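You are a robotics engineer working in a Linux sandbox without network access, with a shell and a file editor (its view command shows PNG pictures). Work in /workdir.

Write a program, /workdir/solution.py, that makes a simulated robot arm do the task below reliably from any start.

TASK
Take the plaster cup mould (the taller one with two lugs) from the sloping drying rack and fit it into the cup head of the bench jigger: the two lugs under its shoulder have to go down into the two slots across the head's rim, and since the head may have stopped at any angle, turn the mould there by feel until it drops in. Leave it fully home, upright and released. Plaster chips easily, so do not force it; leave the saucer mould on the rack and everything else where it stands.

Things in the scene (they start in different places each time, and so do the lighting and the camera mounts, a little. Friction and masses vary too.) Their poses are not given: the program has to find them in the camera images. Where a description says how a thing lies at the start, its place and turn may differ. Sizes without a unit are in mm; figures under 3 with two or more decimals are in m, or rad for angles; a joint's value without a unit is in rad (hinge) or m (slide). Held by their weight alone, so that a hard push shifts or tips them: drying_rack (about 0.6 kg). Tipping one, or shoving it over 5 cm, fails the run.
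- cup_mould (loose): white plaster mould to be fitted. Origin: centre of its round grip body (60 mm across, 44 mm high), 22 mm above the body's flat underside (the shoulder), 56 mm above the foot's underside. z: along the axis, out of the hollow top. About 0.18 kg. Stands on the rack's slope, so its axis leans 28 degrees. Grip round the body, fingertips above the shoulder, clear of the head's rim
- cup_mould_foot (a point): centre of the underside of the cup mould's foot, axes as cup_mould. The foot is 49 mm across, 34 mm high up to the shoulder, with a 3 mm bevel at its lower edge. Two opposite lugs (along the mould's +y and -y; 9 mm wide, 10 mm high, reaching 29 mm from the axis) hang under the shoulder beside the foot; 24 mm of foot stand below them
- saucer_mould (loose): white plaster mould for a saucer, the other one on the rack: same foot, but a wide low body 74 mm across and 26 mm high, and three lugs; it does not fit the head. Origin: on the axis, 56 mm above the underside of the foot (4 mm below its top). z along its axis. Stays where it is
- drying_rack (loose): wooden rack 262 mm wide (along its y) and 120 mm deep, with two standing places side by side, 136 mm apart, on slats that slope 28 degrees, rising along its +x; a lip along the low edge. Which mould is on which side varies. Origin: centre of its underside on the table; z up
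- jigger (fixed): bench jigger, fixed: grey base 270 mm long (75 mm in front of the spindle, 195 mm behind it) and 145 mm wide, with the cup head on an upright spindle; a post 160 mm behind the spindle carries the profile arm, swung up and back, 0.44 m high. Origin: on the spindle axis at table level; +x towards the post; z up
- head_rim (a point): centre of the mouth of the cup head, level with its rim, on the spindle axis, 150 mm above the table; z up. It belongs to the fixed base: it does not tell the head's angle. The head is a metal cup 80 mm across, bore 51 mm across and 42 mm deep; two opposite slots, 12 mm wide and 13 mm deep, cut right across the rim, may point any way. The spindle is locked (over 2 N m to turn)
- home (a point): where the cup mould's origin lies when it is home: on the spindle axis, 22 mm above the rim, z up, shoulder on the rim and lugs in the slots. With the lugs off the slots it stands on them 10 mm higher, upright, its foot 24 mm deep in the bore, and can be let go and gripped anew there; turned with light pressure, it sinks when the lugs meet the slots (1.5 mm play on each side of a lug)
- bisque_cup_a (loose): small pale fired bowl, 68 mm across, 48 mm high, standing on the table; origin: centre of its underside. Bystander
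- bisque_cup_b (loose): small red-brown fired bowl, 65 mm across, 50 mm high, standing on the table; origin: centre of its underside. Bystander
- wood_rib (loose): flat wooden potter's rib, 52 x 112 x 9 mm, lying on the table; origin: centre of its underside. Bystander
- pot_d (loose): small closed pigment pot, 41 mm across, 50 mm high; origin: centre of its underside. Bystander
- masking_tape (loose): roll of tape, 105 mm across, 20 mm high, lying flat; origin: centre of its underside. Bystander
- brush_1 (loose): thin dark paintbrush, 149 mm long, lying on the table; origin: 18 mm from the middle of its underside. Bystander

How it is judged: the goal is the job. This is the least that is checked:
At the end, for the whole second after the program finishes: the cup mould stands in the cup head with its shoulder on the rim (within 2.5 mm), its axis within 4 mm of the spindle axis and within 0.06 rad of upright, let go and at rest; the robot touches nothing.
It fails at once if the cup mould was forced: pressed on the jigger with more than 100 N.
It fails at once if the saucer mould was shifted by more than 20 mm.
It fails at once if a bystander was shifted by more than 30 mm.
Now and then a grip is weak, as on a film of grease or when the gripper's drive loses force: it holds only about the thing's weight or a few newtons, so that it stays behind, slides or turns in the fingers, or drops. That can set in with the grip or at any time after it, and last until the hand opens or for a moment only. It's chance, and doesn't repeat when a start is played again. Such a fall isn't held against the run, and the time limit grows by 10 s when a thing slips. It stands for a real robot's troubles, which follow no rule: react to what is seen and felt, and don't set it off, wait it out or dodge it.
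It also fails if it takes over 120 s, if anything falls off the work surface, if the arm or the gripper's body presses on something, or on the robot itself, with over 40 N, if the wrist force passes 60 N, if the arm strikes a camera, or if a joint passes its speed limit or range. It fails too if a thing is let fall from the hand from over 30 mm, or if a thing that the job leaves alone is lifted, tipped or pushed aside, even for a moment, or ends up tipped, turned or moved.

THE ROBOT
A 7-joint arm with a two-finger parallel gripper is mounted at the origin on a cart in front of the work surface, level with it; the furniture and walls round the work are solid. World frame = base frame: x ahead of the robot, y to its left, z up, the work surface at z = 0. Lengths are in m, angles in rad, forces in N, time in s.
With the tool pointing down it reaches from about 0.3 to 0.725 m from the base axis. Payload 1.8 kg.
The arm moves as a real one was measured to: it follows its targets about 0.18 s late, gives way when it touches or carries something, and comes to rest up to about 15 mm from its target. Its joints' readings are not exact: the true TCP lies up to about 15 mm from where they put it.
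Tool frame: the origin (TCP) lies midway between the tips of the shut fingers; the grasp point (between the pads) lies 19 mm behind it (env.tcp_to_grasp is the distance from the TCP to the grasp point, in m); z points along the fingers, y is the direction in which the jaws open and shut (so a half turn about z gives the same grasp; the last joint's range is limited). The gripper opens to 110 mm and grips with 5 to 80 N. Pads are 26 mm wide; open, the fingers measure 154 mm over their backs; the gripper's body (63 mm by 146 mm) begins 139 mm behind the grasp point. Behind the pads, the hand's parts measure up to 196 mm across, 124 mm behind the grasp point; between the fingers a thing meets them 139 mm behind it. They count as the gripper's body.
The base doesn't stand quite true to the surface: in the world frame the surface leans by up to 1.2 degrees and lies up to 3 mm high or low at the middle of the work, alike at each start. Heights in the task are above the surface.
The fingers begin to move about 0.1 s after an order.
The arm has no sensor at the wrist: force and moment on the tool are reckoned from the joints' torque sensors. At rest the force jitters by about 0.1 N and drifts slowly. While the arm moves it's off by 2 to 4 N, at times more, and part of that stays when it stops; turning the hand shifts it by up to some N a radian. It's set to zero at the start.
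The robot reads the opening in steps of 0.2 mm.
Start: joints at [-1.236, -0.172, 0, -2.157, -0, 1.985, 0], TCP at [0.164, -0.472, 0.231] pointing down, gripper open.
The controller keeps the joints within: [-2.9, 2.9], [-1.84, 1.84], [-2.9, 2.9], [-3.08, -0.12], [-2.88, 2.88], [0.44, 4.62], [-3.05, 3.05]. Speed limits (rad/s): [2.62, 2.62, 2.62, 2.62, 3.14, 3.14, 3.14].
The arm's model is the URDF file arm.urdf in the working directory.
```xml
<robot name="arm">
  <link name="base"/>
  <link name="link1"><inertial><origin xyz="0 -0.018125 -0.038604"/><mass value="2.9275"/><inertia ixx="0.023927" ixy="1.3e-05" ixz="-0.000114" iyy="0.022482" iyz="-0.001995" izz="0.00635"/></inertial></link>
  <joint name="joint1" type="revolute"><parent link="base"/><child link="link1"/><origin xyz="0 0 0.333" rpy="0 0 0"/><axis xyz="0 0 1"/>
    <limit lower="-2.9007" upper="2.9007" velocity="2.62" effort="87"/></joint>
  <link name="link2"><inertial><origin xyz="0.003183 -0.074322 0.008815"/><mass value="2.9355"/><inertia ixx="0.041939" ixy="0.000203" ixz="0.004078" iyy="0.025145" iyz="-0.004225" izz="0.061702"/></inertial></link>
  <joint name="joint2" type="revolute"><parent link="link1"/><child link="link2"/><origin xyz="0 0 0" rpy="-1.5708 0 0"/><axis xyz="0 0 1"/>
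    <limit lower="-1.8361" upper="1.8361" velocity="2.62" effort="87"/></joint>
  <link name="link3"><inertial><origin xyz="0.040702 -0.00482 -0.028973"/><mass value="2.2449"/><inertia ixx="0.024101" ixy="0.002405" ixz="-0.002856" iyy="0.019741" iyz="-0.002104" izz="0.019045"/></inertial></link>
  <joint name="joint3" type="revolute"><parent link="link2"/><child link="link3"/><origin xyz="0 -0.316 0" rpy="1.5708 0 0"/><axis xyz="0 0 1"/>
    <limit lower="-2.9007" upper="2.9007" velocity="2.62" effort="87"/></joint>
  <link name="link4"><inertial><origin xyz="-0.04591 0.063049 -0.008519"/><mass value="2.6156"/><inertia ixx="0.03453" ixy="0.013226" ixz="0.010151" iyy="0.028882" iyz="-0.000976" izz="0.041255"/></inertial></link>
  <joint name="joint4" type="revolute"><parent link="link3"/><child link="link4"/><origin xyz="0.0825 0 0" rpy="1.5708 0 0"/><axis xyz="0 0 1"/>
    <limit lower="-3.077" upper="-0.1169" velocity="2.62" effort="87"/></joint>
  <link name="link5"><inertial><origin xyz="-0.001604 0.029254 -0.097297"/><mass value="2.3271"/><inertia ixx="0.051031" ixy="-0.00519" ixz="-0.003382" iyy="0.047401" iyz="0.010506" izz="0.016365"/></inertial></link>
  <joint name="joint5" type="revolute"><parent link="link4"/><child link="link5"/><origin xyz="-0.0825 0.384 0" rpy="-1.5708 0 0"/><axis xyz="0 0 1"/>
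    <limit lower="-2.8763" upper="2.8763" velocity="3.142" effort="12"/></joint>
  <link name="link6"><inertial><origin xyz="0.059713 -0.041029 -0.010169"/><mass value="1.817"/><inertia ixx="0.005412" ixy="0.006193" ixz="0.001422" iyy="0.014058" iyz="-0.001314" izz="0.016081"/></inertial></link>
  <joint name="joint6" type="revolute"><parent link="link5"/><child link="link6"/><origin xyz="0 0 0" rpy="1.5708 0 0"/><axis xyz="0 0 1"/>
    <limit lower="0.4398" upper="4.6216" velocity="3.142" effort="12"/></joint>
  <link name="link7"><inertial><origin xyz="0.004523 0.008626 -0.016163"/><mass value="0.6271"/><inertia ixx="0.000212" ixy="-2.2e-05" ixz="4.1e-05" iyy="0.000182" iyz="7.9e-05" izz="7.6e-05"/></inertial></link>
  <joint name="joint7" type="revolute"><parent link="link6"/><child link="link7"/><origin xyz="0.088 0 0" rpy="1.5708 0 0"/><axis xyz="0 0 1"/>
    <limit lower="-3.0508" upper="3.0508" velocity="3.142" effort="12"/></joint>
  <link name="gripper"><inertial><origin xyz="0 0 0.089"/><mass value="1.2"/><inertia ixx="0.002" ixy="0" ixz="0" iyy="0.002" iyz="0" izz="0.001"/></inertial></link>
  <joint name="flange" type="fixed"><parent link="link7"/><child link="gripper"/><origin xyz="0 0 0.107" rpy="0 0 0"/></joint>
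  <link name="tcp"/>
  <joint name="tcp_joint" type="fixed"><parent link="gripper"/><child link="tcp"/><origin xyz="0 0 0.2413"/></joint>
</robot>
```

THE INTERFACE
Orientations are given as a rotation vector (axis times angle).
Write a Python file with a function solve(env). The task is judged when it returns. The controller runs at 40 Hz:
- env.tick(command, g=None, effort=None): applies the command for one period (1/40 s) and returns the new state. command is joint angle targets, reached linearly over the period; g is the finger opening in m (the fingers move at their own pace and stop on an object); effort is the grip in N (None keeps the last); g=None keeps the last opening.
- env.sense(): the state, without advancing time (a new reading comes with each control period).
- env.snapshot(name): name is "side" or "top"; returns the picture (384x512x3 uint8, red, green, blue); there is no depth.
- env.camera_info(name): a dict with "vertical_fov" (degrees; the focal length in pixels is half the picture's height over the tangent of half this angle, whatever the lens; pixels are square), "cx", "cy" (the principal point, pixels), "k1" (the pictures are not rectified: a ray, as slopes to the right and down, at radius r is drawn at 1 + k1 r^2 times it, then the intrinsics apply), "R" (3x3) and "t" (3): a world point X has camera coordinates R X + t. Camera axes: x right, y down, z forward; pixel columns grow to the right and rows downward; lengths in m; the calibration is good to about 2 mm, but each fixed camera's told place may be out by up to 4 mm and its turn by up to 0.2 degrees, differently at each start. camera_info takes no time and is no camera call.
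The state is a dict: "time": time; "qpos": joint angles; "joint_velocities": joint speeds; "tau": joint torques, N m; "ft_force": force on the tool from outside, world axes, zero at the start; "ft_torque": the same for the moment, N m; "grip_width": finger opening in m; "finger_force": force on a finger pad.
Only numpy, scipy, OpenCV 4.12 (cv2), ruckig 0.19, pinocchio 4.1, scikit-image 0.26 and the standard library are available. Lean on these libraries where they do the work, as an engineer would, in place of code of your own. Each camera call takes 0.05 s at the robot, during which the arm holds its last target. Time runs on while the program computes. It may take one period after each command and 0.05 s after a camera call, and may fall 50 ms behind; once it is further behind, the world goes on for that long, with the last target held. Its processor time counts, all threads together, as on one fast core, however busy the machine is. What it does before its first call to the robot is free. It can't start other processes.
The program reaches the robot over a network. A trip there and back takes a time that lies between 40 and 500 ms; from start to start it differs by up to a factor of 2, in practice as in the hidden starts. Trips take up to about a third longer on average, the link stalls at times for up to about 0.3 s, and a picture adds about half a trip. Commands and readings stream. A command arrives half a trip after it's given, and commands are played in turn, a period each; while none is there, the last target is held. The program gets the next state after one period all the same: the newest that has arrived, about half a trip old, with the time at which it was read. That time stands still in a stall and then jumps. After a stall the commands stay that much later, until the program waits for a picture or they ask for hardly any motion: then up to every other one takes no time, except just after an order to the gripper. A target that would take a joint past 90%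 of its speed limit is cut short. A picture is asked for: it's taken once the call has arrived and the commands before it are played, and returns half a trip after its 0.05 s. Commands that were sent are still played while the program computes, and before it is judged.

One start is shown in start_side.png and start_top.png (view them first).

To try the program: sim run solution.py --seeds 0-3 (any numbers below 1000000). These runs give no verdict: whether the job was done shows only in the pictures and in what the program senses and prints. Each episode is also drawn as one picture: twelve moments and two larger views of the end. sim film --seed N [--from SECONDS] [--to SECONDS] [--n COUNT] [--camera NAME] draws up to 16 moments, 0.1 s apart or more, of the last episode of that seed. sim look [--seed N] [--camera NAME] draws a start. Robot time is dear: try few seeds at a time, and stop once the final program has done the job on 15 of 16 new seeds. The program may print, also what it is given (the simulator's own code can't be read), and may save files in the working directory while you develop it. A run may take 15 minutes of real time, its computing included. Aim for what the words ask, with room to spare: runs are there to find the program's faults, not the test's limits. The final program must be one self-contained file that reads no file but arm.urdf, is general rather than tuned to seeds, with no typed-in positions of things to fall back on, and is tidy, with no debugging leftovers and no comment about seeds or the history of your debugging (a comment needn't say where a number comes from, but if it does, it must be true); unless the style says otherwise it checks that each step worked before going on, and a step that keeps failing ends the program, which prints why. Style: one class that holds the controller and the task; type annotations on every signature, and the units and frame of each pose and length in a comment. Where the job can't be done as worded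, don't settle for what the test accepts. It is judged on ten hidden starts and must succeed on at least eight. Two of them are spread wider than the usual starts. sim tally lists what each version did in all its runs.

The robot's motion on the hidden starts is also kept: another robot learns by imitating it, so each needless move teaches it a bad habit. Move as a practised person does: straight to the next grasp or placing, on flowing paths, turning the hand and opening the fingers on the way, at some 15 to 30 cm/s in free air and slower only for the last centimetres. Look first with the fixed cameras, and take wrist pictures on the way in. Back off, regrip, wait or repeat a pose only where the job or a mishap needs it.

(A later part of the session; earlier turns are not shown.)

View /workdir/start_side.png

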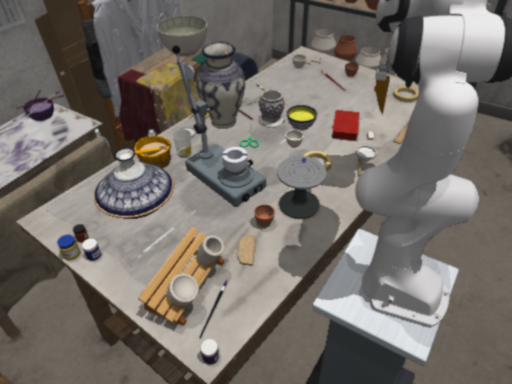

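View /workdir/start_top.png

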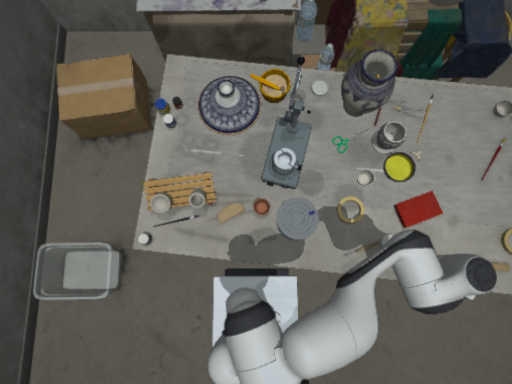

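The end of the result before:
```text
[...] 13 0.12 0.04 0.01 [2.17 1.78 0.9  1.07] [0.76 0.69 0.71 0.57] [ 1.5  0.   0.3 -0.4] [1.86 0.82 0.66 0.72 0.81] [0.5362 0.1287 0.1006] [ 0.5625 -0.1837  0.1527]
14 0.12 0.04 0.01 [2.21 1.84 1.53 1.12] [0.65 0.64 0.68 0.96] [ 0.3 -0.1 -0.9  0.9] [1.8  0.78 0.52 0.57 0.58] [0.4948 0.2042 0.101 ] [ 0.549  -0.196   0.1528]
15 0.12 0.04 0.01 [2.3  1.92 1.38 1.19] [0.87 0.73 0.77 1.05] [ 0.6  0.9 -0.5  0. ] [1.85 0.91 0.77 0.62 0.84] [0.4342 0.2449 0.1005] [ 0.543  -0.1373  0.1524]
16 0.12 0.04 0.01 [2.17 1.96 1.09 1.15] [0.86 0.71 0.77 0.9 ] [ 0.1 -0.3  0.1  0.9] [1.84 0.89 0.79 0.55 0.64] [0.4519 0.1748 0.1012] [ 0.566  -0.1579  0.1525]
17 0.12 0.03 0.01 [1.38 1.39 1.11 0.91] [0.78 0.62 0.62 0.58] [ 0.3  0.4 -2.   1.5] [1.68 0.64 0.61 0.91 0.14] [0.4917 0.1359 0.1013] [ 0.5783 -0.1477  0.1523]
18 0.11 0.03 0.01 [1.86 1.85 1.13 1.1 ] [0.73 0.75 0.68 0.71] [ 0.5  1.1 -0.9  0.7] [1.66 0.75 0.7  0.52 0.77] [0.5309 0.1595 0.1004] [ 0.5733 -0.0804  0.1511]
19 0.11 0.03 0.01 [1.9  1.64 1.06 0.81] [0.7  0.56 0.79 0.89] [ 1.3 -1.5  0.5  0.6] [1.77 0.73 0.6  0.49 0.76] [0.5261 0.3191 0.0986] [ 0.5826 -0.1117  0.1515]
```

```bash
cd /workdir; python - <<'E'
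s=open('solution.py').read()
a=s.index("        return self.mould() * pin.SE3(turn, -GRIP_DEPTH");b=s.index("\n",a)
s=s[:a]+"""        height = self.env.tcp_to_grasp * np.cos(pitch) + FINGER_HALF_WIDTH * abs(np.sin(pitch)) - GRIP_DEPTH
        return self.mould() * pin.SE3(turn, height * Z + turn @ Z * self.env.tcp_to_grasp)"""+s[b:]
open('solution.py','w').write(s)
E
cat > dev/wrap.py <<'E'
import sys,pickle,copy,time,traceback;sys.path[:0]=['/workdir']
import numpy as np, solution as S
np.set_printoptions(precision=4,suppress=True,linewidth=200)
class Tap:
    def __init__(s,env):s.env=env;s.tcp_to_grasp=env.tcp_to_grasp;s.log=[];s.pics=[];s.f=None
    def sense(s):return s.env.sense()
    def camera_info(s,n):return s.env.camera_info(n)
    def tick(s,q,g=None,e=None):
        st=s.env.tick(q,g,e);s.log.append(dict(st,cmd=q.copy(),ref=s.f.reference.copy(),g=g,e=e));return st
    def snapshot(s,n):
        im=s.env.snapshot(n);s.pics.append(dict(cam=n,im=im,st=s.env.sense(),i=len(s.log),est=copy.deepcopy(s.f.estimate),ref=s.f.reference.copy()));return im
class Dev(S.MouldFitter):
    marks=[]
    def mark(s,tag):
        s.marks.append(dict(tag=tag,i=len(s.env.log),st=s.state,est=copy.deepcopy(s.estimate),gj=s.grasp_joints.copy(),turn=s.mould_turn.copy()));print('  ',tag,'t=%.1f'%s.state['time'])
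    def sighted(s,c,p,shift,sp):print('   sight',c,np.round(shift,2));super().sighted(c,p,shift,sp)
def run(env,cls=Dev):
    t=Tap(env);f=cls(t);t.f=f;f.marks=[]
    try:f.run()
    except RuntimeError as e:print('stopped:',e)
    except Exception:print(traceback.format_exc())
    info={n:env.camera_info(n) for n in S.CAMERAS};name='%d'%int(abs(info['side']['t'][0])*1e7)
    pickle.dump(dict(log=t.log,pics=t.pics,info=info,marks=f.marks),open(f'/workdir/data/tmp_{name}.pkl','wb'));print('FILE',name)
def solve(env):run(env)
E
cat > dev/go.sh <<'E'
#!/bin/bash
# usage: go.sh program tag seeds
cd /workdir; sim run $1 --seeds $3 > /tmp/out.txt 2>&1; grep -v -e FILE -e printed: /tmp/out.txt; cp /tmp/out.txt data/out_$2_$3.txt
python - $2 <<'P'
import re,os,sys
for blk in re.split(r'(?m)^(?=seed \d+:)',open('/tmp/out.txt').read()):
    m=re.match(r'seed (\d+):.*?FILE (\d+)',blk,re.S)
    if m:os.rename(f'data/tmp_{m[2]}.pkl',f'data/{sys.argv[1]}_{m[1]}.pkl')
P
E
chmod +x dev/go.sh; dev/go.sh dev/wrap.py v1 4-7
```

```text
seed 4: ran (27.33 s, 0.17 s of it while the program computed)
  peaks (forces smoothed over 0.04 s; joint_speed as a share of its limit): {'wrist_N': 15.76, 'joint_speed': 0.33}
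       sight side [-0.17  1.08]
       sight top [-0.5   1.42]
       sight side [-1.83  0.71]
       sight top [-0.17  0.46]
       sight side [3.59 2.88]
       sight top [-0.56  1.75]
       sight side [-1.31  0.16]
       sight top [-1.38 -0.19]
    sole -0.005786868309056614
    sole -0.00164377410132951
    sole -0.0011762178674983438
    sole -0.020861643431699935
       in t=18.0
       caught t=22.5
       home t=23.9
    sank 0.010103889185553615
seed 5: ran (32.04 s, 0.17 s of it while the program computed)
  peaks (forces smoothed over 0.04 s; joint_speed as a share of its limit): {'wrist_N': 19.14, 'joint_speed': 0.33}
       sight side [0.37 0.75]
       sight top [-0.58  0.83]
       sight side [-0.33  0.25]
       sight top [-0.17  0.42]
       sight side [3.38 1.72]
       sight top [0.25 1.19]
       sight side [-1.88  0.09]
       sight top [-1.31 -0.81]
    sole -0.006161155490431489
    sole -0.001989038273603294
    sole -0.0013760322224381015
    sole -0.0027038585062770953
    sole 0.0023793858065182475
    sole -0.0014606912578604895
       in t=22.8
       caught t=27.0
       home t=28.4
    sank 0.019382350200132188
seed 6: ran (20.76 s, 0.17 s of it while the program computed)
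  peaks (forces smoothed over 0.04 s; joint_speed as a share of its limit): {'wrist_N': 16.14, 'joint_speed': 0.32}
       sight side [1.   1.96]
       sight top [-1.21  2.37]
       sight side [-0.08  0.79]
       sight top [-0.38  0.58]
       sight side [1.06 2.5 ]
       sight top [-0.38  0.19]
       sight side [-0.69 -0.41]
       sight top [-0.19 -1.19]
    sole -0.0008243914617337066
    sole -0.019440913476170434
       in t=13.3
       caught t=16.0
       home t=17.4
    sank 0.010717628635651719
seed 7: ran (32.46 s, 0.17 s of it while the program computed)
  peaks (forces smoothed over 0.04 s; joint_speed as a share of its limit): {'wrist_N': 18.24, 'joint_speed': 0.33}
       sight side [0.79 0.29]
       sight top [0.29 0.46]
       sight side [-0.04  0.75]
       sight top [-0.29  0.54]
       sight side [3.16 1.47]
       sight top [-0.06  1.12]
       sight top [-1.06 -1.69]
    sole -0.002938617114610133
    sole -0.0009050750283345414
    sole -0.0007025655920614537
    sole -0.0012426987077069113
    sole -0.0006299563898556738
    sole -0.0009310983090425972
       in t=21.6
       caught t=27.9
       home t=29.3
    sank -0.00026108521693598435
seed 4 drawn, picture: /workdir/pics/film_28_4.png
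seed 5 drawn, picture: /workdir/pics/film_28_5.png
seed 6 drawn, picture: /workdir/pics/film_28_6.png
seed 7 drawn, picture: /workdir/pics/film_28_7.png
4 run
```

```bash
cd /workdir; cat > dev/ana.py <<'E'
import sys;sys.path[:0]=['/workdir','/workdir/dev']
from common import *
import solution as S,pinocchio as pin
from rob import fk
np.set_printoptions(precision=1,suppress=True,linewidth=200)
class Env:
    tcp_to_grasp=.0189
    def __init__(s,d):s.d=d;s.k=0;s.st=d['pics'][0]['st']
    def camera_info(s,n):return s.d['info'][n]
    def sense(s):return s.st
    def snapshot(s,n):p=s.d['pics'][s.k];assert p['cam']==n;s.k+=1;s.st=p['st'];return p['im']
def rd(name):return pickle.load(open(f'/workdir/data/{name}.pkl','rb'))
def restore(d,m):
    f=S.MouldFitter(Env(d));f.estimate=m['est'];f.grasp_joints=m['gj'];f.mould_turn=m['turn'];f.state=m['st'];return f
if __name__=='__main__':
  rows=[];pan=[]
  for k in (4,5,6,7):
    d=rd(f'v1_{k}');m=d['marks'][-1];f=restore(d,m);print(k,'dq',1e3*f.estimate['joints'],'held',1e3*f.held().translation,pin.log3(f.held().rotation@pin.exp3(np.pi*S.X))*57.3)
    for m in d['marks']:print('   ',m['tag'],1e3*((f.hand(m['st']['qpos'])*f.held()).act(S.SOLE*S.Z)-f.estimate['head']))
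    L=d['log'][d['pics'][5]['i']:];P=np.array([1e3*((f.hand(l['qpos'])*f.held()).act(S.SOLE*S.Z)-f.estimate['head']) for l in L]);R=np.array([1e3*((f.hand(l['ref'])*f.held()).act(S.SOLE*S.Z)-f.estimate['head']) for l in L]);t=[l['time'] for l in L]
    pan+=[('%d xy'%k,t,np.r_[P.T[:2],R.T[:2]]),('z',t,np.clip([P[:,2],R[:,2]],-50,20))]
    T=[]
    for i in (2,4,6):
        p=d['pics'][i];u=f.project('side',f.hand(p['st']['qpos']).translation if i<6 else f.estimate['head']+[0,0,.04]);T.append(crop(p['im'],u,30,7))
    rows.append(np.vstack(T))
  cv2.imwrite('/tmp/a.png',np.hstack(rows)[...,::-1]);plot(pan,'/tmp/b.png')
E
python dev/ana.py
```

View /tmp/a.png

View /tmp/b.png

```text
4 dq [  2.   -1.5   4.7 -10.5   4.2  -7.5   0. ] held [  0.7   0.  -14.8] [-0.  0.  0.]
    in [  2.4  -4.2 -20.8]
    caught [ -0.1  -1.6 -26.1]
    home [  1.7   1.8 -31. ]
5 dq [ 1.7 -3.8  6.2 -9.1  5.5 -9.4 -0. ] held [  0.2   0.  -15.5] [-0.   0.2  0. ]
    in [ 4.7 -5.4 -1.5]
    caught [ 0.  -2.4 -9.6]
    home [  0.5  -3.5 -20.8]
6 dq [ 3.2  3.8  3.2 -5.3  0.2 -1.7 -0. ] held [ -0.3   0.  -12.6] [-0.   0.1  0. ]
    in [  3.6  -2.6 -19.5]
    caught [  1.9  -4.1 -25.6]
    home [  0.1  -3.2 -30.1]
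7 dq [ 2.7 -1.1  4.1 -6.8 -1.4 -8.6 -0. ] held [ -1.1   0.  -14.1] [-0. -0. -0.]
    in [12.1 -9.1 -1. ]
    caught [11.6 -5.1 -0.4]
    home [13.  -6.4 -0.8]
```

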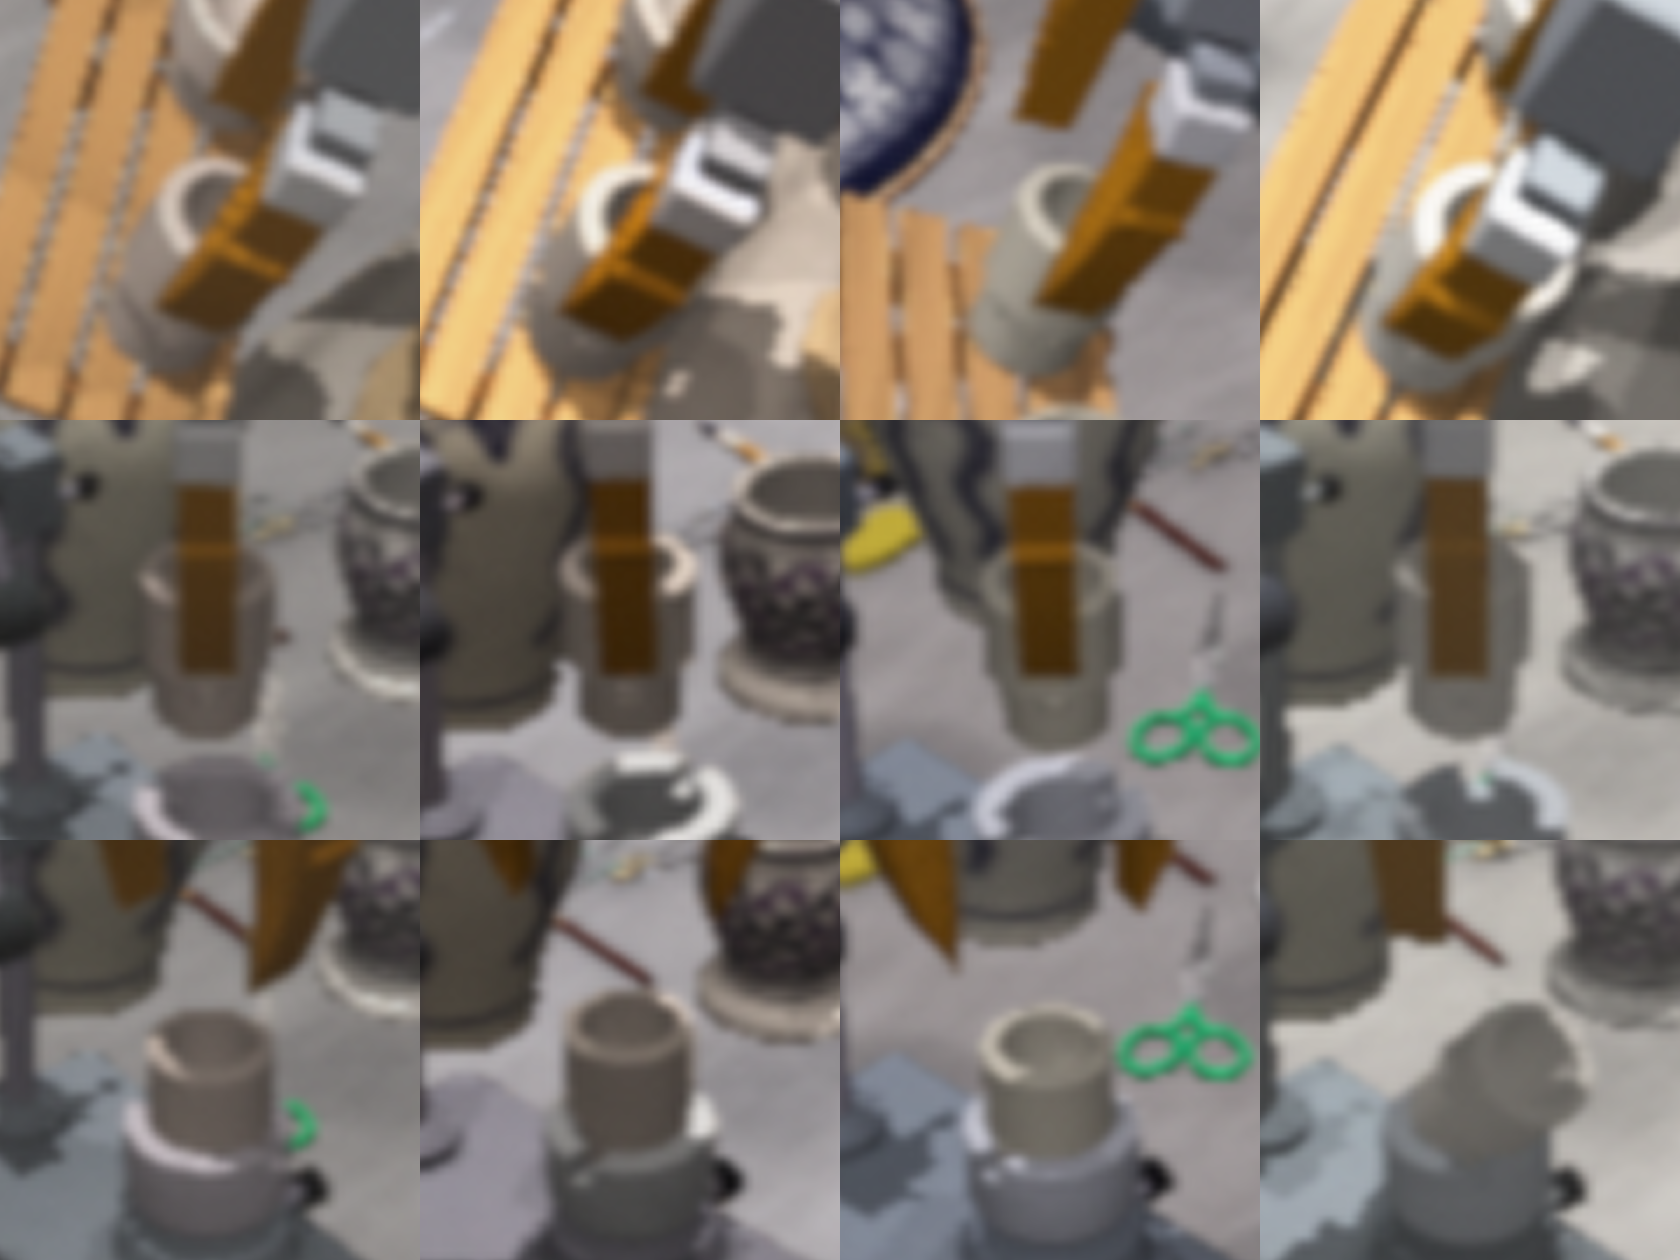

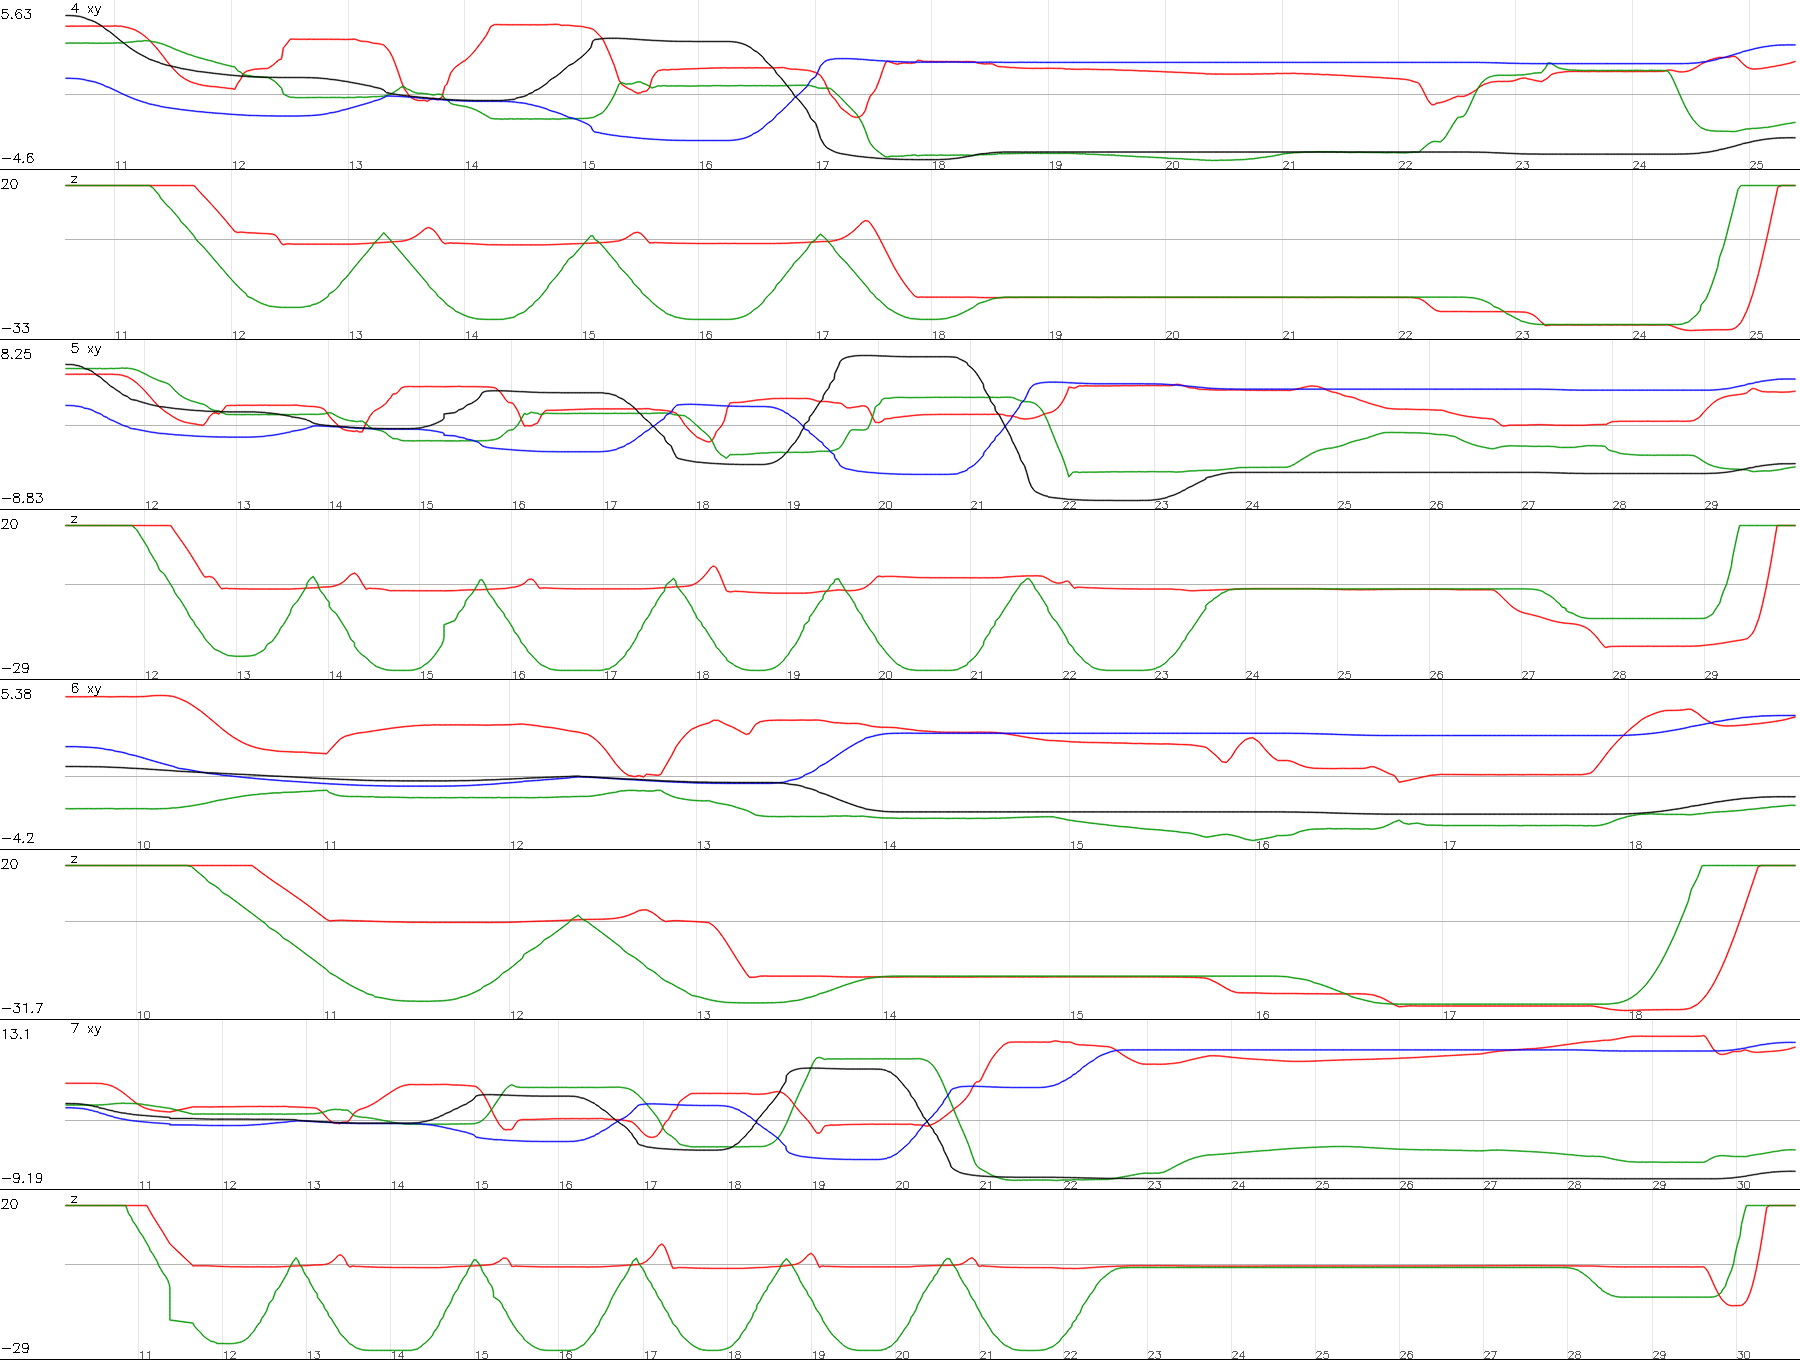

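```bash
cd /workdir; python - <<'E'
s=open('solution.py').read()
a=s.index("    @staticmethod\n    def finger_colour");b=s.index("    # ------------------------------------------------------------------ finding things")
s=s[:a]+'''    def finger_colour(self, picture: Array) -> Array:
        """1 where a side picture has the fingers' deep orange, falling to 0 elsewhere.

        The fingers give back hardly any blue, so the least blue near them is taken as glare.
        """
        centre = self.project("side", self.hand().act(-0.04 * Z))
        near = cv2.getRectSubPix(np.ascontiguousarray(picture[..., 2]), (41, 41), tuple(centre))
        red, _, blue = cv2.split(np.maximum(picture - np.float32(np.percentile(near, 2)), 0) + 3)
        return np.clip((0.38 - blue / red) / 0.2, 0, 1)

'''+s[b:]
a=s.index("    # ------------------------------------------------------------------ the task")
s=s[:a]+'''    def mould_outline(self, camera: str, pose: pin.SE3) -> Outline:
        """Outline (mould frame, m) of the mould at a pose (world frame, m), seen from above its side."""
        eye = pose.actInv(self.eye(camera))
        bearing = np.arctan2(eye[1], eye[0])
        parts = [self.arc(BODY_RADIUS, TOP, bearing + np.pi / 2, np.pi, 24),
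                 self.arc(FOOT_RADIUS - 0.0004, SOLE + 0.0022, bearing - np.pi / 2, np.pi, 24)]
        for side in (-1, 1):
            across = side * pin.exp3(bearing * Z) @ Y
            parts += [self.line(BODY_RADIUS * across + SHOULDER * Z, BODY_RADIUS * across + TOP * Z, 12),
                      self.line(FOOT_RADIUS * across - 0.053 * Z, FOOT_RADIUS * across - 0.035 * Z, 5),
                      self.arc(BODY_RADIUS, SHOULDER, bearing + side * np.pi / 2, -side * 0.6, 3)]
        return self.join(*parts)

    def fit_held(self, picture: Array) -> tuple[Array, float, float]:
        """How the held mould lies against where it is expected, from a side picture.

        Returns its shift (m) along the hand's x and z and its pitch (rad), and the score of the fit.
        """
        hand, held = self.hand(), self.held()
        outline = self.mould_outline("side", hand * held)
        clear = 1 - cv2.dilate(self.finger_colour(picture), np.ones((5, 5), np.uint8))

        def score(slips: Array) -> Array:
            turns = hand.rotation @ Rotation.from_rotvec(slips[:, 2:] * Y).as_matrix() @ held.rotation
            origins = (held.translation + slips[:, :2] @ [X, Z]) @ hand.rotation.T + hand.translation
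            pixels, normals = self.trace("side", outline, turns, origins)
            weights = self.sample(clear, pixels)
            return (self.edge_strength(picture, pixels, normals) * weights).sum(axis=-1) / (weights.sum(axis=-1) + 10)

        near, near_score = self.search(score, [0, 0, 0], [0.005, 0.006, 0.04], [7, 7, 3])
        far, far_score = self.search(score, [0, 0.012, 0], [0.0125, 0.021, 0.48], [11, 15, 13], 4)
        return near, near_score, far, far_score

'''+s[a:]
open('solution.py','w').write(s)
E
cat > /tmp/t.py <<'E'
import sys;sys.path[:0]=['/workdir/dev']
from ana import *
import time
T=[]
for k in (4,5,6,7):
    d=rd(f'v1_{k}');f=S.MouldFitter(Env(d));so=f.sighted
    def sg(c,p,s,sp):print('   ',c,s.round(2).tolist());so(c,p,s,sp)
    p={c:f.look(c) for c in S.CAMERAS};f.find_mould(p);f.find_head(p);f.reconcile();f.sighted=sg
    f.sight_fingers(f.look('side'),f.hand().inverse()*f.mould());f.sight_cap(f.look('top'));f.reconcile()
    f.grasp_joints=d['marks'][0]['gj'];f.expect("slip", np.zeros(3), [0.0005, 0.0007, 0.005])
    im=f.look('side');f.sight_fingers(im,f.held());f.sight_cap(f.look('top'));f.reconcile()
    t=time.process_time();n,ns,fa,fs=f.fit_held(im);print(k,n*1e3,ns,fa*1e3,fs,time.process_time()-t)
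    print('  in',1e3*((f.hand(d['marks'][0]['st']['qpos'])*f.held()).act(S.SOLE*S.Z)-f.estimate['head']))
    f.estimate['slip']=f.estimate['slip']+n;m=f.hand()*f.held();h=f.hand();uv=np.vstack([f.trace('side',f.mould_outline('side',m),m.rotation,m.translation)[0],f.trace('side',f.finger_outline(f.held())[0],h.rotation,h.translation)[0],f.project('side',f.estimate['head']+f.arc(.04,0)[0]@f.upright(0).T)])
    u=f.project('side',h.translation)+[0,10];t=crop(d['pics'][4]['im'],u,36,8)[:,90:-90].copy()
    for z in (uv-u)*8+[198,288]:cv2.circle(t,tuple(np.round(z).astype(int).tolist()),1,(0,255,0),-1)
    T.append(t)
cv2.imwrite('/tmp/a.png',np.hstack(T)[...,::-1])
E
python /tmp/t.py
```

View /tmp/a.png

```text
    side [3.59, 2.88]
    top [-0.56, 1.75]
    side [-1.31, 0.16]
    top [-1.38, -0.19]
4 [-0.3  2.8 15. ] 1.3116084337234497 [-0.3  2.6 20. ] 1.3081743717193604 0.06856260500000011
  in [  3.4  -5.9 -25.3]
    side [3.38, 1.72]
    top [0.25, 1.19]
    side [-1.88, 0.09]
    top [-1.31, -0.81]
5 [-0.1  0.4 22.5] 1.7747868299484253 [ 0.   0.4 20. ] 1.7739028930664062 0.05925796300000008
  in [ 5.7 -7.5 -6.3]
    side [1.06, 2.5]
    top [-0.38, 0.19]
    side [-0.69, -0.41]
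    top [-0.19, -1.19]
6 [ -0.8   7.  -12.5] 1.6006662845611572 [ -0.9   6.7 -10. ] 1.599806785583496 0.06214373500000003
  in [  3.8  -2.7 -20. ]
    side [3.16, 1.47]
    top [-0.06, 1.12]
    side [-2.25, 0.22]
    top [-1.06, -1.69]
7 [ 0.4 -0.1  2.5] 1.6497130393981934 [0.3 0.  0. ] 1.6490929126739502 0.06006133299999972
  in [14.5 -6.2 -3.3]
```

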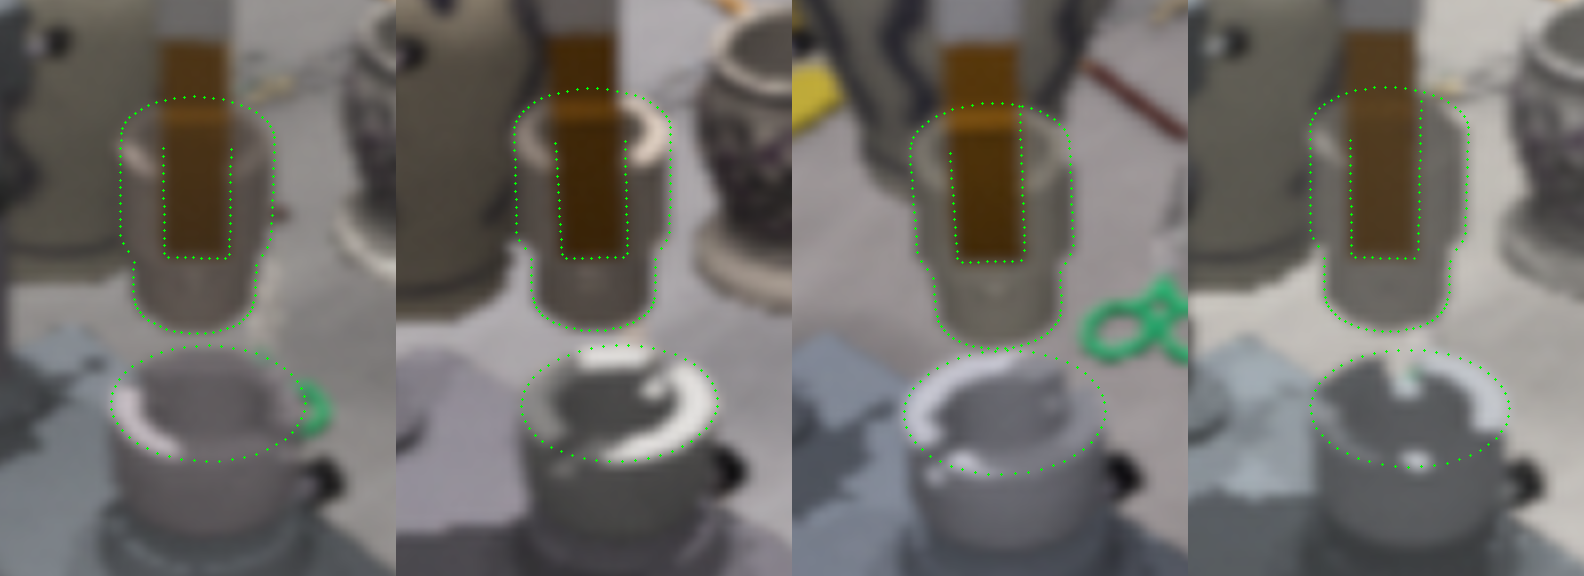

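```bash
cd /workdir; cat > dev/obs.py <<'E'
# raw sightings of every logged run
import sys;sys.path[:0]=['/workdir/dev']
from ana import *
import glob,re,os
def extract(fn):
    name=os.path.basename(fn)[:-4];d=rd(name);seed=int(name.split('_')[1])
    if 'tag' in d['pics'][0]:
        d['pics']=[dict(cam=n,im=p[n],st=p['st'],tag=p['tag']) for p in d['pics'] for n in('side','top') if p['tag'] not in('at','pre3','close')]
    f=S.MouldFitter(Env(d));O=[];so=f.sighted;kind=[None]
    def sg(c,p,s,sp):O.append((kind[0],c,np.array(f.state['qpos']),f.project(c,p())+s));so(c,p,s,sp)
    f.sighted=sg;p={c:f.look(c) for c in S.CAMERAS};kind[0]='cup';f.find_mould(p);kind[0]='head';f.find_head(p);f.reconcile()
    out=dict(name=name,seed=seed,info=d['info'],turn=f.mould_turn,cup=f.estimate['mould'].copy(),head=f.estimate['head'].copy(),obs=O,gj=None,rest=None)
    L=d['log'];k=[i for i,l in enumerate(L) if l['finger_force']>2]
    if k:out['gj']=f.grasp_joints=L[k[0]]['qpos'];f.expect('slip',np.zeros(3),[.001]*3)
    for p in d['pics'][2:]:
        im=f.look(p['cam']);held=p['st']['finger_force']>1
        if p['cam']=='top':kind[0]='cap';f.sight_cap(im);continue
        kind[0]='fingers';f.sight_fingers(im,f.held() if held else f.hand().inverse()*f.mould());f.reconcile()
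        if held and f.sole_height()>.04 and 'tag' not in p:
            n=f.fit_held(im)[0];s0=f.estimate['slip'].copy();f.estimate['slip']=s0+n;O.append(('mould','side',np.array(f.state['qpos']),f.project('side',(f.hand()*f.held()).act(-.03*S.Z))));f.estimate['slip']=s0
    if k:
        h=np.array([f.sole_height(L[i]['qpos']) for i in k]);v=np.array([abs(L[i]['joint_velocities'][6]) for i in k]);ok=(h<-.014)&(v>.4)
        if ok.sum()>10:
            ok&=abs(h-np.median(h[ok]))<.0015;I=np.array(k)[ok];out['rest']=[L[i]['qpos'] for i in I[np.linspace(0,len(I)-1,4).astype(int)]]
    return out
if __name__=='__main__':
    R=[extract(fn) for fn in sorted(glob.glob('/workdir/data/[ev]*_*.pkl')) if re.search(r'/[ev]\d_\d+.pkl',fn)];pickle.dump(R,open('/workdir/data/obs.pkl','wb'))
    for r in R:print(r['name'],len(r['obs']),r['rest'] is not None)
E
cat > dev/glob_fit.py <<'E'
import sys;sys.path[:0]=['/workdir/dev']
from ana import *
from rob import M,D,F
from scipy.optimize import least_squares
from scipy.sparse import lil_matrix
R=pickle.load(open('/workdir/data/obs.pkl','rb'));seeds=sorted({r['seed'] for r in R})
def run(SQ=.006,SM=.008,SF=0,SB=0,SC=.004,verbose=True):
    blocks={'mq':[SM]*7,'cap':[SC]*3,'fz':[.002],'flex':[SF]*7,'cupz':[.002],'base':[SB]*3}
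    for s in seeds:blocks.update({('q',s):[SQ]*7,('side',s):[.0025]*3+[.0015]*3,('top',s):[.0025]*3+[.0015]*3,('cup',s):[.05,.05,.0007],('head',s):[.05,.05,.001]})
    for r in R:blocks[r['name']]=[.0005]*2
    sg=np.concatenate(list(blocks.values()));cuts=np.cumsum([len(v) for v in blocks.values()]);first={s:[r for r in R if r['seed']==s][0] for s in seeds}
    def res(x,show=False):
        P=dict(zip(blocks,np.split(x*sg,cuts[:-1])));out=[]
        for r in R:
            s=r['seed'];C={n:Cam(r['info'][n]) for n in r['info']}
            for n,c in C.items():c.R=pin.exp3(P[n,s][3:])@c.R;c.o=c.o+P[n,s][:3];c.t=-c.R@c.o
            def H(q,wrist=False):
                q=q+P['mq']+P['q',s]-(P['flex']*pin.computeGeneralizedGravity(M,D,q) if SF else 0)
                if wrist:q[6]=0
                pin.framesForwardKinematics(M,D,q);T=D.oMf[F].copy();T.translation=T.translation+P['base'];return T
            cup=pin.SE3(r['turn'],first[s]['cup']+P['cup',s]+P['cupz']*S.Z);head=first[s]['head']+P['head',s]
            if r['gj'] is not None:
                m=H(r['gj']).inverse()*cup;held=pin.SE3(pin.exp3(np.arctan2(-m.rotation[0,2],-m.rotation[2,2])*S.Y)@pin.exp3(np.pi*S.X),m.translation*[1,0,1]+[P[r['name']][0],0,P[r['name']][1]])
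            o=[]
            for kind,c,q,px in r['obs']:
                X,sp={'cup':lambda:(cup.act(S.TOP*S.Z),.2),'head':lambda:(head,.2),'fingers':lambda:(H(q).act(P['fz']*S.Z),.35),'cap':lambda:(H(q,True).act(S.CAP_CENTRE+P['cap']),.6),'mould':lambda:((H(q)*held).act(-.03*S.Z),.3)}[kind]()
                e=px-C[c].proj(X);out.append(e/sp);o.append(kind[:3]+str(e))
            for q in r['rest'] or []:
                e=(H(q)*held).act(-.04*S.Z)-head+.008*S.UP;out.append(e/[.002,.002,.001]);o.append(str(e*1e3))
            if show:print(r['name'],'dq',1e3*P['q',s],'cam',P['side',s]/blocks['side',s],P['top',s]/blocks['top',s],'held',1e3*held.translation if r['gj'] is not None else '','\n    ',*o)
        if show:print({k:np.round(P[k]*1e3,2).tolist() for k in('mq','cap','fz','flex','cupz','base')})
        return np.concatenate([x]+out)
    x=np.zeros(len(sg))
    for it in range(2):
        r0=res(x);J=np.array([(res(x+1e-3*e)-r0)/1e-3 for e in np.eye(len(x))]).T;x=x-np.linalg.lstsq(J,r0,rcond=None)[0]
    r0=res(x,verbose);print(dict(SQ=SQ,SM=SM,SF=SF,SB=SB),'chi2 %.1f n %d  -2logL %.1f'%(r0@r0,len(r0)-len(x),r0@r0+np.linalg.slogdet(J.T@J)[1]))
if __name__=='__main__':
    run()
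    for k in [dict(SQ=.001),dict(SQ=.003),dict(SM=0),dict(SQ=.003,SF=.0003),dict(SQ=.003,SB=.005),dict(SQ=.003,SM=0,SF=.0003)]:run(**k,verbose=False)
E
python dev/obs.py && python dev/glob_fit.py
```

```text
e1_5 18 False
v0_3 18 True
v0_4 12 False
v0_5 12 False
v1_4 10 True
v1_5 10 True
v1_6 10 True
v1_7 10 True
e1_5 dq [-13.2  48.3  10.4  11.3 -26.7  36.4  46.3] cam [  3.5  -5.3 -13.7   1.8   1.6  -6.4] [  1.5   8.8 -10.2   6.5   5.1   3.5] held  
     cup[-0.1 -1.6] cup[-1.6  0.7] hea[ 0.4 -0.2] hea[ 1.7 -1.2] fin[-0.9 -7.1] cap[5.5 1.9] fin[1.1 2.9] cap[ 1.1 -2.5] fin[1. 3.] cap[ 1.2 -2.5] fin[1.4 2. ] cap[ 1.6 -3.9] fin[ 0.3 -0.1] cap[-2.6  4.5] fin[ 0.5 -0.1] cap[-2.7  4.6] fin[ 0.3 -0.4] cap[-2.5  4.6]
v0_3 dq [  5.4  16.6  19.7  49.3   6.3 -30.4  -0.2] cam [ 6.5 -0.2 -6.1  4.9  4.1 -4.2] [ 4.7 12.3 -9.8  0.4  2.   1.3] held [ 0.3  0.  32.2] 
     cup[ 0.1 -0.2] cup[-0.4 -0.2] hea[ 0.4 -0.3] hea[-0.3 -0.4] fin[0.1 4.2] cap[-3.3  4.2] fin[0.7 4.4] cap[-5.1  6.2] fin[ 0.6 -0.2] cap[1.7 0.7] fin[0.4 0.2] cap[0.8 1.7] fin[0.3 1.3] cap[0.5 1.8] fin[0.3 1.4] cap[0.5 1.8] fin[0.5 0.8] cap[2.1 0.3] [1.5 3.1 2.2] [-0.5  2.5  2. ] [-1.1  1.1  2. ] [-1.5 -0.7  0.7]
v0_4 dq [ 30.7  11.7 -30.3  39.9  14.2 -31.1   2.1] cam [ 4.9 -2.6 -4.6  1.6  1.  -2.9] [ 3.2  9.7 -8.1 -1.  -2.3  1.5] held [ 2.1  0.  22.3] 
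     cup[ 0.4 -0.6] cup[-0.7  0.1] hea[-0.   0.3] hea[ 0. -0.] fin[-0.1  2.9] cap[ 1.1 -0.4] fin[0.2 1.9] cap[-0.5  2.3] fin[0.6 0.1] cap[-0.  2.] fin[-0.4 -1.3] cap[0.9 0.2]
v0_5 dq [-13.2  48.3  10.4  11.3 -26.7  36.4  46.3] cam [  3.5  -5.3 -13.7   1.8   1.6  -6.4] [  1.5   8.8 -10.2   6.5   5.1   3.5] held [-0.6  0.  -2.3] 
     cup[-0.1 -1.6] cup[-1.6  0.7] hea[ 0.4 -0.2] hea[ 1.7 -1.2] fin[-0.6  5.7] cap[ 0.6 -3.3] fin[-0.5  6.9] cap[ 0.6 -3.8] fin[ 0.6 -0.3] cap[-3.2  5.1] fin[ 0.3 -0.3] cap[-3.2  5. ]
v1_4 dq [ 30.7  11.7 -30.3  39.9  14.2 -31.1   2.1] cam [ 4.9 -2.6 -4.6  1.6  1.  -2.9] [ 3.2  9.7 -8.1 -1.  -2.3  1.5] held [ 0.9  0.  27.2] 
     cup[ 0.4 -0.6] cup[-0.7  0.1] hea[-0.   0.3] hea[ 0. -0.] fin[-0.5  2.9] cap[ 1.6 -1.8] fin[0.3 0. ] mou[0.1 1.4] cap[-0.   1.1] fin[ 0.2 -0.1] [ 2.7 -4.4  5. ] [ 2.1 -2.6  5. ] [ 3.2 -0.2  5.2] [4.2 0.7 4.5]
v1_5 dq [-13.2  48.3  10.4  11.3 -26.7  36.4  46.3] cam [  3.5  -5.3 -13.7   1.8   1.6  -6.4] [  1.5   8.8 -10.2   6.5   5.1   3.5] held [-4.  0.  5.] 
     cup[-0.1 -1.6] cup[-1.6  0.7] hea[ 0.4 -0.2] hea[ 1.7 -1.2] fin[-0.2  4.5] cap[ 0.4 -3.7] fin[1.  0.2] mou[-1.3  7.1] cap[-3.2  5.5] fin[1. 0.] [-106.8  291.9  -19.3] [ 23.7 -32.7   5.3] [ 24.1 -32.7   4.6] [ 24.4 -32.6   4. ]
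v1_6 dq [ -0.1   5.2   5.3  29.4  -3.  -24.6   1.5] cam [ 2.  -1.2 -5.1  3.   0.9 -2.5] [-0.2  8.2 -4.4  2.   0.9  1. ] held [-2.1  0.  34.7] 
     cup[ 0.1 -0.3] cup[-0.4 -0.2] hea[0.3 0.1] hea[-0.1 -0.3] fin[0.8 5.8] cap[-1.9  6.3] fin[-0.2 -0.3] mou[-0.3  0.6] cap[ 4.7 -0.8] fin[-0.3 -0.6] [ 0.8 -2.6  3.5] [-0.4 -1.3  3.5] [-0.7 -0.5  3.6] [-1.   0.3  2.8]
v1_7 dq [ -61.7 -175.9   26.8 -209.8   63.    74.9  -56.1] cam [-10.5  10.4  -8.   10.1  -7.2   5. ] [-13.2   8.7 -36.2  16.4  36.5  -1.6] held [ 14.5   0.  -13.9] 
     cup[ 1.7 -2.9] cup[-2.8  2.1] hea[  3.6 -15.3] hea[12.  -6.1] fin[-17.  29.] cap[-38.1  -5.2] fin[-1.8  7.8] mou[ 0.4 20.8] cap[-28.3  12.9] fin[-1.2  8.4] [-59.1 221.9 -41. ] [-59.1 221.9 -41. ] [-59.1 221.9 -41. ] [-59.1 221.9 -41. ]
{'mq': [-69.18, -167.26, 56.82, -142.22, 95.63, 44.88, -11.28], 'cap': [29.28, -44.28, 35.32], 'fz': [43.94], 'flex': [0.0, 0.0, -0.0, 0.0, -0.0, 0.0, -0.0], 'cupz': [5.52], 'base': [0.0, -0.0, -0.0]}
{'SQ': 0.006, 'SM': 0.008, 'SF': 0, 'SB': 0} chi2 134400.6 n 260  -2logL 134792.0
{'SQ': 0.001, 'SM': 0.008, 'SF': 0, 'SB': 0} chi2 132669.8 n 260  -2logL 133025.0
{'SQ': 0.003, 'SM': 0.008, 'SF': 0, 'SB': 0} chi2 129737.7 n 260  -2logL 130109.4
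{'SQ': 0.006, 'SM': 0, 'SF': 0, 'SB': 0} chi2 130764.4 n 260  -2logL 131143.0
{'SQ': 0.003, 'SM': 0.008, 'SF': 0.0003, 'SB': 0} chi2 127645.0 n 260  -2logL 128022.2
{'SQ': 0.003, 'SM': 0.008, 'SF': 0, 'SB': 0.005} chi2 142492.1 n 260  -2logL 142870.8
{'SQ': 0.003, 'SM': 0, 'SF': 0.0003, 'SB': 0} chi2 132032.2 n 260  -2logL 132394.1
```

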